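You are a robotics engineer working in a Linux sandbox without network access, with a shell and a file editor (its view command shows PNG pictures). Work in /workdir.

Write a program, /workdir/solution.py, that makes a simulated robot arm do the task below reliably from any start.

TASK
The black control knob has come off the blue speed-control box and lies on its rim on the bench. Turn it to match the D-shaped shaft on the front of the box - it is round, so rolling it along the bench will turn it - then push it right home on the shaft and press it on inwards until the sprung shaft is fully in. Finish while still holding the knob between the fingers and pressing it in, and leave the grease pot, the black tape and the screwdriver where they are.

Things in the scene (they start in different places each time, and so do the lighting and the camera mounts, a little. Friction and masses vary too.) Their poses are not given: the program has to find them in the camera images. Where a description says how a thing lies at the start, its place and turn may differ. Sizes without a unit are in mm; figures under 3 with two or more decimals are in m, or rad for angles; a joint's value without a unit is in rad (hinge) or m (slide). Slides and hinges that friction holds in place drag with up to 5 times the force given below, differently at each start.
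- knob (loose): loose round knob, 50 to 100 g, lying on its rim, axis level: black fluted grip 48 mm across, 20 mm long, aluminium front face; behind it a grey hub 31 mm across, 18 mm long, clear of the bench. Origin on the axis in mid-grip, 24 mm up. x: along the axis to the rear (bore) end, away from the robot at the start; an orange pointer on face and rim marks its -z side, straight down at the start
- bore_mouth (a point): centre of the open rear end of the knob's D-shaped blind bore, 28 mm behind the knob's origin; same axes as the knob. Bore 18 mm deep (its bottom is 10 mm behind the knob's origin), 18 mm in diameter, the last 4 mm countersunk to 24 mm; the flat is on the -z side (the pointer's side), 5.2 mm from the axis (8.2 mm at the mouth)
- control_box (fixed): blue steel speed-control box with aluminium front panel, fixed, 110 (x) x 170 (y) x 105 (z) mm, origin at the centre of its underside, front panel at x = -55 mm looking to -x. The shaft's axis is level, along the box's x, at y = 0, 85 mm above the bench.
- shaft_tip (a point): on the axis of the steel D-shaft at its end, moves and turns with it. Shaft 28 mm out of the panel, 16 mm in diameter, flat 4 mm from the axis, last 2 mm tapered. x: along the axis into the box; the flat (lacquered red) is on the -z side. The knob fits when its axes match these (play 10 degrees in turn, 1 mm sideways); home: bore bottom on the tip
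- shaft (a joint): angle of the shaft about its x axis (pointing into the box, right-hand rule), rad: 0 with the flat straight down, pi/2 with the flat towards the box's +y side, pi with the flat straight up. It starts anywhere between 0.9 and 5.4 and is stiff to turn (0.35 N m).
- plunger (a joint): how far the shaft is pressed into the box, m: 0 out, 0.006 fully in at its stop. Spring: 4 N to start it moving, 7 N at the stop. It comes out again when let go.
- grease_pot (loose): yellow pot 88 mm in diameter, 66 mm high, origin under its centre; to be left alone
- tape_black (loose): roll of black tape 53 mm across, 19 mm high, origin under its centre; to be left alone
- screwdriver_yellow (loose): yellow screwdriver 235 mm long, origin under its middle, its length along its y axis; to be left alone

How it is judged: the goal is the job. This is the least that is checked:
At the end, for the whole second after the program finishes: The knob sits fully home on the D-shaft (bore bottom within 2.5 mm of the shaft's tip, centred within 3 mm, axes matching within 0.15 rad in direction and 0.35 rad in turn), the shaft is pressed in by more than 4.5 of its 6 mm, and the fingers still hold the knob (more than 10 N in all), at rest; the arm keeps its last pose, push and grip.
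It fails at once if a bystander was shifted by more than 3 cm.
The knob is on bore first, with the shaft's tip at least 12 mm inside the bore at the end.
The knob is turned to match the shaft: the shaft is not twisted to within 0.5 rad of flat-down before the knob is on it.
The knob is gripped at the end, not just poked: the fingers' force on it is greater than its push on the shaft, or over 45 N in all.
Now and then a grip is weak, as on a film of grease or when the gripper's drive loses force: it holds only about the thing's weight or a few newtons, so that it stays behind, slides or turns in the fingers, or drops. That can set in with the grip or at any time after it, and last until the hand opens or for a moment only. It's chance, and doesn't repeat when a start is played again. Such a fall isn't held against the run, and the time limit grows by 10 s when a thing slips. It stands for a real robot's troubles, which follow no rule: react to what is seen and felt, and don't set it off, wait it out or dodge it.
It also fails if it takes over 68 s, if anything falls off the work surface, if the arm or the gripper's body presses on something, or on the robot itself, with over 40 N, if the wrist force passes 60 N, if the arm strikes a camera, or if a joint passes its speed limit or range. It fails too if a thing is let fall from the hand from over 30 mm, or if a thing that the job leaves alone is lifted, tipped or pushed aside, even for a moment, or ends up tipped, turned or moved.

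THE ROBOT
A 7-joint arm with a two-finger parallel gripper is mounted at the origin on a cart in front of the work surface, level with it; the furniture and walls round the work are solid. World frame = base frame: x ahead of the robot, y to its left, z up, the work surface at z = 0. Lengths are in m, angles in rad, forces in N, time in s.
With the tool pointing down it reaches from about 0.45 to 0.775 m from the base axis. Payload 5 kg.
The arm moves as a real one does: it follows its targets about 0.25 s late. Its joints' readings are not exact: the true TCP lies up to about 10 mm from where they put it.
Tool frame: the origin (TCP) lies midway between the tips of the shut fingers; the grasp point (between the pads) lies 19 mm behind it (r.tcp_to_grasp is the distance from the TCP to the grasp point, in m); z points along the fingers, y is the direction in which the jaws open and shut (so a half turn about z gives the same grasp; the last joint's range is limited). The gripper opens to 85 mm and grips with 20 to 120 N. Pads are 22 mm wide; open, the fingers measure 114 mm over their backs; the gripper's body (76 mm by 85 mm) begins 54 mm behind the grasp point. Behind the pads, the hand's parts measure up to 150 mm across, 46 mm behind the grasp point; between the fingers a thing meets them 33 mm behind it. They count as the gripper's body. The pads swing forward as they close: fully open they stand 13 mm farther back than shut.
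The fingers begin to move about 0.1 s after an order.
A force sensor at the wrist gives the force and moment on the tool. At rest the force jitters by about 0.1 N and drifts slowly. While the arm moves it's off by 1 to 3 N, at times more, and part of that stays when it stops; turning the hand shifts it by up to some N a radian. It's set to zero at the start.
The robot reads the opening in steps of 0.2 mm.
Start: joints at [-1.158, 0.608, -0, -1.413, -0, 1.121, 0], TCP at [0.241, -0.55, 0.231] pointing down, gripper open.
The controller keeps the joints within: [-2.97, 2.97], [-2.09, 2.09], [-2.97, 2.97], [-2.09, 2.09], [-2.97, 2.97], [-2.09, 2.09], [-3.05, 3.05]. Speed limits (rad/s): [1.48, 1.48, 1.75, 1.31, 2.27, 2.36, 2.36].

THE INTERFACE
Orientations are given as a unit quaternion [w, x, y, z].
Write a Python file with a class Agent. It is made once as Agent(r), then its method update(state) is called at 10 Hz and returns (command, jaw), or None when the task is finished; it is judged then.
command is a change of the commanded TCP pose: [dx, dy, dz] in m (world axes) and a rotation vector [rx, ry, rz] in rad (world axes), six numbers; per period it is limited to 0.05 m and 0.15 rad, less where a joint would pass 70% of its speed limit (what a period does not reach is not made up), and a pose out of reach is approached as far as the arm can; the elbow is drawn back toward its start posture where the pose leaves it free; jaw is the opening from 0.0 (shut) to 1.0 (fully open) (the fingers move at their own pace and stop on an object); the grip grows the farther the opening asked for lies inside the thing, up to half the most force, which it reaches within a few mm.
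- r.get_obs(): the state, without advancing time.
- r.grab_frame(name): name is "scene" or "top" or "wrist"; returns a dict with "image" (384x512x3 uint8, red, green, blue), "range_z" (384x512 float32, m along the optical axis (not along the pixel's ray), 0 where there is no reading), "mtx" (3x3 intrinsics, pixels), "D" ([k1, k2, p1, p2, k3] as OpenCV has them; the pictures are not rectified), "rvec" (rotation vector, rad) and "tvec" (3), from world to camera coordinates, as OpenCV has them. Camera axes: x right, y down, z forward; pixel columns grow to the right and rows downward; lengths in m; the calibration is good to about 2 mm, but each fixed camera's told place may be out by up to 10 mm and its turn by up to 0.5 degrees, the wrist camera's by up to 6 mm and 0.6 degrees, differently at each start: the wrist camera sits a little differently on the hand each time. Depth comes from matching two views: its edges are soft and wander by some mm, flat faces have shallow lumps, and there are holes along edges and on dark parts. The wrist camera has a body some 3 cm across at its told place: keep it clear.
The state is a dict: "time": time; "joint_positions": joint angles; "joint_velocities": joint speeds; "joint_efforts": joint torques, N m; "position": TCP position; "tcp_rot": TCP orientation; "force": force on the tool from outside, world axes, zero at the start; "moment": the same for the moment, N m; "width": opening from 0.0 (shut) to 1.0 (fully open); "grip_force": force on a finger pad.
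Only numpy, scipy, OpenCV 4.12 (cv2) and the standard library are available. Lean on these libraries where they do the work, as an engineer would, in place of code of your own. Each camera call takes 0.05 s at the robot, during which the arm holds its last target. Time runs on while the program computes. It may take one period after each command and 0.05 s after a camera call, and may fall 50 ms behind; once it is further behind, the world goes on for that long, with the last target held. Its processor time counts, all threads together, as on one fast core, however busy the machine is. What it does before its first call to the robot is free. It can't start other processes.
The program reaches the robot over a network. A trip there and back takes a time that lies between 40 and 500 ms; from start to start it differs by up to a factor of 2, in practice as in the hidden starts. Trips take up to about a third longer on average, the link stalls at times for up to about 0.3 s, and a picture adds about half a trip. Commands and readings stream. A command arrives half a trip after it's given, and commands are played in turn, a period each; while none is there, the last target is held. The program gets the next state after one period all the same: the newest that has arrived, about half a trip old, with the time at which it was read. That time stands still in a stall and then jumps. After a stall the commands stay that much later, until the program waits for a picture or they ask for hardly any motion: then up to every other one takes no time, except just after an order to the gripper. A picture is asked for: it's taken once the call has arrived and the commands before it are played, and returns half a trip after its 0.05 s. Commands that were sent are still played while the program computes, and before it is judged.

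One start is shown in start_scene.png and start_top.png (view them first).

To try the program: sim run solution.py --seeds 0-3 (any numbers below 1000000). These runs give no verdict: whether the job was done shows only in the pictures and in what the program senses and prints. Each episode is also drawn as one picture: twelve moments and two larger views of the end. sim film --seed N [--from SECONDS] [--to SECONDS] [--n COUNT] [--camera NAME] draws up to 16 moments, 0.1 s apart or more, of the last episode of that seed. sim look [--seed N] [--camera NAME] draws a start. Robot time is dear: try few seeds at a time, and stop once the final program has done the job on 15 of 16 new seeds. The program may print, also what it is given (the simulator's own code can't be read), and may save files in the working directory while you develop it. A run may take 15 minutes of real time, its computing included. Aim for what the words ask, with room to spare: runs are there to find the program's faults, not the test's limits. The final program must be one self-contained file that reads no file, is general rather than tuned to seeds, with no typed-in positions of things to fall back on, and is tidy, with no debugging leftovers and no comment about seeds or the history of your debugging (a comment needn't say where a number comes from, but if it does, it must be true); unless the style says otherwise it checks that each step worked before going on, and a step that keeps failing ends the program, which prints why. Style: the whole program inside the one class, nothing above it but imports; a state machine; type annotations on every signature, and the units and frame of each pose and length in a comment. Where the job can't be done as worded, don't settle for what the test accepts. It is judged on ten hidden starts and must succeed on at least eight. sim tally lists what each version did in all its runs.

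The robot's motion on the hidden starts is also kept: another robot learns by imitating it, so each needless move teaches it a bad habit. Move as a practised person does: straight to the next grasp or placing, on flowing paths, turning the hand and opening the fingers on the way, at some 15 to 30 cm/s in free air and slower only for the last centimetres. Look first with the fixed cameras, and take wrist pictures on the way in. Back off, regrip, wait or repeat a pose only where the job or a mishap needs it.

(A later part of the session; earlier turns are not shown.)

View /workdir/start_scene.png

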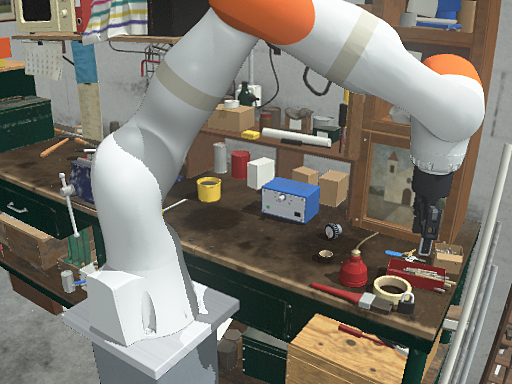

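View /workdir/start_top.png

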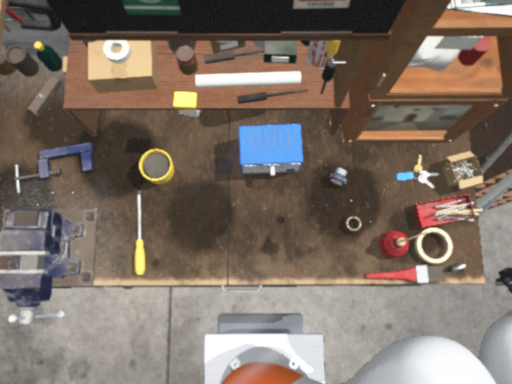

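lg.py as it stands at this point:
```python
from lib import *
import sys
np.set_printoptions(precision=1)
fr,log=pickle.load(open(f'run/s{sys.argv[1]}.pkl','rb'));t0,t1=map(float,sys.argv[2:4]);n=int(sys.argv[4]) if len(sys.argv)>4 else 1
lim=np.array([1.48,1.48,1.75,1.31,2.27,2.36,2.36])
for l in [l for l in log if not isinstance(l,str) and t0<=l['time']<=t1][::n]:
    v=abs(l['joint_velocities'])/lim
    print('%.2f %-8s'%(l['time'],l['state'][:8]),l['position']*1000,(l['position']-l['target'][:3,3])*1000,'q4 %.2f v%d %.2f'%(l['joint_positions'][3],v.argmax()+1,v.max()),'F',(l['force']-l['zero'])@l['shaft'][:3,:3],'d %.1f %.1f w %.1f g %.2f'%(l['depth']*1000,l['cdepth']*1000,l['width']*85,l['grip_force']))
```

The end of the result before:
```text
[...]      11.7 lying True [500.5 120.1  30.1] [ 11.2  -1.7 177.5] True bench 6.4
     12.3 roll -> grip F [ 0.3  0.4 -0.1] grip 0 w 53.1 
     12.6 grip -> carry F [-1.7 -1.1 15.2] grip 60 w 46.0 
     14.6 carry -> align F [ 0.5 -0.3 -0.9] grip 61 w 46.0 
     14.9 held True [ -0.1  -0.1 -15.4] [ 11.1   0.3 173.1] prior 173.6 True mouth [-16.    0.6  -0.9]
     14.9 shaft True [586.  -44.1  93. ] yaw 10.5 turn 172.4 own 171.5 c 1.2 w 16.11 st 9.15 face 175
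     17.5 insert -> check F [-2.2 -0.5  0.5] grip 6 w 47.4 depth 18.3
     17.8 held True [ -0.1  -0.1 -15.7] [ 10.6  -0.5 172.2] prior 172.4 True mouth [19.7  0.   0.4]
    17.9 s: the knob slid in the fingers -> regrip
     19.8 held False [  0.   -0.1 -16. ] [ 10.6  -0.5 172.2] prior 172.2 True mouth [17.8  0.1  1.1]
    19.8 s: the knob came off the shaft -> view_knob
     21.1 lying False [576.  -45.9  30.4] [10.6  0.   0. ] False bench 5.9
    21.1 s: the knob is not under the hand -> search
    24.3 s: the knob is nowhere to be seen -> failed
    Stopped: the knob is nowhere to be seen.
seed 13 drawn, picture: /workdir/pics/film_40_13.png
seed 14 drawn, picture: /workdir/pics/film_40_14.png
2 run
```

```bash
cd /workdir; sim film --seed 13 --from 21.8 --to 25.1 --n 16 --camera wrist; sim film --seed 14 --from 17.8 --to 21 --n 16 --camera wrist; python3 lg.py 13 20 24;  python3 lg.py 13 8.6 9.8; python3 lg.py 13 13.5 15; wc solution.py
```

```text
picture: /workdir/pics/part_1_13.png
picture: /workdir/pics/part_2_14.png
20.07 insert   [564.4  84.5  77.9] [-5.9  0.8  0. ] q4 -1.74 v4 0.02 F [-0.5  0.2  0.1] d 2.7 8.7 w 46.0 g 61.43
20.18 insert   [565.7  84.4  77.8] [-5.9  0.8  0. ] q4 -1.73 v4 0.03 F [-0.1 -0.3 -0.1] d 4.0 10.0 w 46.0 g 61.43
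20.27 insert   [566.9  84.2  77.8] [-5.9  0.8  0. ] q4 -1.73 v4 0.03 F [-0.2  0.1 -0.3] d 5.2 11.2 w 46.0 g 61.43
20.38 insert   [568.2  84.   77.8] [-5.9  0.8  0. ] q4 -1.72 v4 0.03 F [ 0.2  0.1 -0.2] d 6.5 12.5 w 46.0 g 61.43
20.48 insert   [569.3  83.9  77.8] [-5.9  0.9 -0. ] q4 -1.72 v4 0.03 F [ 0.2  0.  -0.2] d 7.6 13.6 w 46.0 g 61.43
20.57 insert   [570.3  83.8  77.8] [-5.9  0.8  0. ] q4 -1.72 v4 0.03 F [ 0.5  0.  -0.4] d 8.6 14.6 w 46.0 g 61.43
20.68 insert   [571.6  83.6  77.8] [-5.9  0.8  0. ] q4 -1.71 v4 0.03 F [ 0.2  0.  -0.3] d 10.0 16.0 w 46.0 g 61.43
20.77 insert   [572.7  83.5  77.8] [-5.9  0.8  0. ] q4 -1.71 v4 0.03 F [-0.2 -0.3 -0.4] d 11.1 17.1 w 46.0 g 61.43
20.86 insert   [573.7  83.4  77.8] [-5.9  0.9 -0. ] q4 -1.71 v4 0.03 F [-0.1  0.2 -0. ] d 12.0 18.0 w 47.0 g 20.95
20.98 insert   [575.2  83.2  77.9] [-5.9  0.9  0. ] q4 -1.70 v4 0.03 F [ 0.5  0.  -0.4] d 13.5 19.5 w 47.4 g 5.64
21.08 insert   [576.4  83.   77.9] [-5.9  0.8  0. ] q4 -1.70 v4 0.03 F [ 0.2  0.1 -0.3] d 14.7 20.7 w 47.4 g 5.63
21.18 insert   [577.4  82.9  77.8] [-5.9  0.8  0. ] q4 -1.70 v4 0.03 F [ 0.2  0.4 -0.4] d 15.8 21.8 w 47.4 g 5.63
21.27 insert   [578.4  82.8  77.8] [-5.9  0.8  0. ] q4 -1.69 v4 0.03 F [ 0.2  0.1 -0.3] d 16.8 22.8 w 47.4 g 5.63
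21.38 check    [579.7  82.6  77.8] [-4.6  0.7 -0. ] q4 -1.69 v4 0.02 F [-4.4  0.3  0.7] d 21.8 22.6 w 47.4 g 5.69
21.94 regrip   [583.6  82.1  77.7] [ 0.3  0.  -0.1] q4 -1.67 v4 0.00 F [-5.7  0.2  2.6] d 22.0 21.6 w 47.4 g 5.82
22.03 regrip   [583.7  82.1  77.7] [ 1.9 -0.2 -0.1] q4 -1.67 v4 0.00 F [-5.7 -0.1  2.8] d 22.1 20.1 w 47.4 g 5.82
22.15 regrip   [583.8  82.1  77.7] [ 3.5 -0.4 -0.1] q4 -1.67 v2 0.00 F [-5.6 -0.2  2.7] d 22.1 18.5 w 47.4 g 5.82
22.25 regrip   [583.6  82.2  77.7] [ 3.9 -0.4 -0.1] q4 -1.67 v4 0.01 F [-5.7  0.5  2.6] d 21.9 18.0 w 47.4 g 5.82
22.34 regrip   [583.1  82.2  77.7] [ 3.4 -0.3 -0.1] q4 -1.68 v4 0.02 F [-5.6  0.5  2.5] d 21.5 18.0 w 47.4 g 5.82
22.43 regrip   [582.3  82.3  77.7] [ 2.5 -0.2 -0.1] q4 -1.68 v4 0.03 F [-5.   1.   2.2] d 20.6 18.0 w 47.4 g 5.80
22.54 regrip   [581.1  82.4  77.7] [ 1.4 -0.1 -0.1] q4 -1.68 v4 0.03 F [-4.4  0.6  1.6] d 19.4 18.0 w 47.4 g 5.77
22.65 regrip   [580.5  82.6  77.8] [0.8 0.  0. ] q4 -1.69 v4 0.01 F [ 0.2 -0.4  0.6] d 18.8 18.0 w 53.3 g 0.00
22.75 regrip   [580.1  82.5  77.9] [0.4 0.  0.2] q4 -1.69 v4 0.01 F [0.  0.3 0.7] d 18.4 18.0 w 63.9 g 0.00
22.85 regrip   [579.9  82.6  77.9] [0.3 0.1 0.3] q4 -1.69 v4 0.00 F [0.1 0.2 0.7] d 18.2 17.9 w 63.9 g 0.00
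22.95 regrip   [579.7  82.6  77.8] [0.1 0.1 0.4] q4 -1.69 v1 0.00 F [0.3 0.2 0.7] d 18.0 17.9 w 63.9 g 0.00
23.05 regrip   [579.7  82.6  77.8] [0.1 0.1 0.3] q4 -1.69 v4 0.00 F [0.2 0.1 0.8] d 18.0 17.9 w 63.9 g 0.00
23.07 regrip   [579.7  82.6  77.9] [0.1 0.1 0.4] q4 -1.69 v3 0.00 F [0.6 0.3 0.6] d 18.0 17.9 w 63.9 g 0.00
23.25 regrip   [579.6  82.6  77.7] [ 0.1  0.1 -0.5] q4 -1.69 v3 0.00 F [ 0.1 -0.   0.8] d 18.0 17.9 w 63.9 g 0.00
23.32 regrip   [579.6  82.6  77.7] [ 0.1  0.1 -0.5] q4 -1.69 v1 0.00 F [ 0.2 -0.   0.6] d 18.0 17.9 w 63.9 g 0.00
23.45 regrip   [579.6  82.6  77.6] [ 0.1  0.1 -0.6] q4 -1.69 v4 0.00 F [0.4 0.1 0.5] d 18.0 17.9 w 63.9 g 0.00
23.53 regrip   [579.6  82.6  77.6] [ 0.1  0.1 -0.5] q4 -1.69 v2 0.00 F [ 0.3 -0.1  0.4] d 18.0 17.9 w 61.5 g 0.00
23.65 regrip   [579.5  82.6  77.9] [ 0.   0.1 -0.3] q4 -1.69 v4 0.00 F [ 0.2 -0.1  0.4] d 17.9 17.9 w 44.6 g 0.00
23.71 view_kno [579.5  82.7  78. ] [-0.   0.1 -4.9] q4 -1.69 v1 0.00 F [ 0.4 -0.2  0.7] d 17.9 17.9 w 38.3 g 0.00
23.71 view_kno [579.5  82.7  78. ] [ -0.    0.1 -14.2] q4 -1.69 v1 0.00 F [ 0.4 -0.2  0.7] d 17.9 17.9 w 38.3 g 0.00
23.94 view_kno [579.5  82.7  78.2] [ -0.1   0.2 -27.2] q4 -1.69 v2 0.00 F [-0.1  0.1  0.6] d 17.9 17.9 w 38.1 g 0.00
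8.62 carry    [460.7 201.9  14.2] [ 0.  -0.2 -3.1] q4 -1.94 v3 0.00 F [-1.  -4.1  6.5] d -113.9 -114.0 w 46.0 g 60.23
8.72 carry    [460.7 202.   14.3] [-0.5  0.5 -8.1] q4 -1.94 v4 0.00 F [ 0.6 -2.6  0.9] d -114.0 -113.4 w 46.0 g 61.15
8.83 carry    [460.7 202.2  14.4] [ -3.2   4.6 -14.1] q4 -1.94 v4 0.00 F [ 0.7 -1.6 -1.1] d -114.0 -110.3 w 46.0 g 61.41
8.93 carry    [460.6 202.2  14.6] [ -8.2  11.7 -21. ] q4 -1.94 v2 0.01 F [ 0.2 -1.5 -1.2] d -114.1 -104.6 w 46.0 g 61.42
9.03 carry    [460.6 202.1  15.9] [-15.4  21.8 -27.6] q4 -1.94 v2 0.03 F [ 0.7 -1.4 -1.8] d -114.0 -96.3 w 46.0 g 61.42
9.13 carry    [461.  201.7  18.9] [-24.5  34.9 -30.7] q4 -1.94 v2 0.06 F [ 0.1 -1.6 -1.1] d -113.7 -85.5 w 46.0 g 61.42
9.23 carry    [462.4 199.8  23.3] [-23.1  33.  -26.2] q4 -1.94 v1 0.08 F [-0.  -1.1 -1.5] d -112.1 -85.5 w 47.4 g 7.45
9.33 carry    [465.4 195.6  29. ] [-20.1  28.8 -20.6] q4 -1.94 v1 0.14 F [-0.3 -1.  -1.8] d -108.6 -85.5 w 45.8 g 62.00
9.43 carry    [470.4 188.7  35.6] [-15.1  21.9 -14. ] q4 -1.94 v1 0.21 F [-0.6 -1.  -1. ] d -102.8 -85.5 w 45.8 g 62.00
9.52 set_down [475.8 181.2  40.8] [-11.5  11.7  -5.4] q4 -1.93 v1 0.21 F [ 1.2 -2.5 -0.5] d -88.7 -86.0 w 45.8 g 62.01
13.51 carry    [507.5 148.5  48.8] [-38.3  67.7 -25.4] q4 -1.88 v1 0.29 F [-0.6 -2.  -1. ] d -61.6 -16.0 w 46.0 g 61.41
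13.51 carry    [507.5 148.5  48.8] [-38.3  67.7 -25.4] q4 -1.88 v1 0.29 F [-0.6 -2.  -1. ] d -61.6 -16.0 w 46.0 g 61.41
13.77 carry    [529.2 111.   63.5] [-16.6  30.2 -10.7] q4 -1.84 v1 0.22 F [ 2.5 -2.5 -0.1] d -35.8 -16.0 w 46.0 g 61.41
13.87 carry    [533.9 102.4  66.6] [-12.   21.6  -7.6] q4 -1.83 v1 0.12 F [ 1.1 -1.8 -0.4] d -30.3 -16.0 w 46.0 g 61.41
13.96 carry    [536.8  96.9  68.5] [-9.  16.1 -5.6] q4 -1.82 v1 0.12 F [ 0.7 -1.5 -1. ] d -26.7 -16.0 w 46.0 g 61.41
14.06 set_down [540.3  90.8  70.7] [-4.8  9.2  1.1] q4 -1.82 v1 0.10 F [ 0.3 -1.5 -0.6] d -15.7 -16.2 w 46.0 g 61.41
14.62 set_down [545.7  81.   74.2] [ 1.9 -2.1 13.6] q4 -1.80 v4 0.00 F [ 1.  -1.3 -1.6] d -15.6 -17.7 w 47.2 g 11.44
14.71 set_down [545.7  81.   74.2] [ 3.9 -4.3 26.9] q4 -1.80 v5 0.00 F [ 0.7 -1.5 -1.4] d -15.5 -19.9 w 47.2 g 11.44
14.81 set_down [545.7  81.1  73.5] [ 5.1 -5.6 36.5] q4 -1.80 v2 0.02 F [ 0.8 -1.5 -0.9] d -15.6 -21.3 w 47.2 g 11.43
14.92 set_down [545.3  81.5  70.5] [ 5.3 -5.8 41. ] q4 -1.80 v2 0.05 F [ 0.7 -1.9 -0.3] d -16.0 -22.0 w 47.2 g 11.43
  870  5854 50655 solution.py
```

View /workdir/pics/part_1_13.png

View /workdir/pics/part_2_14.png

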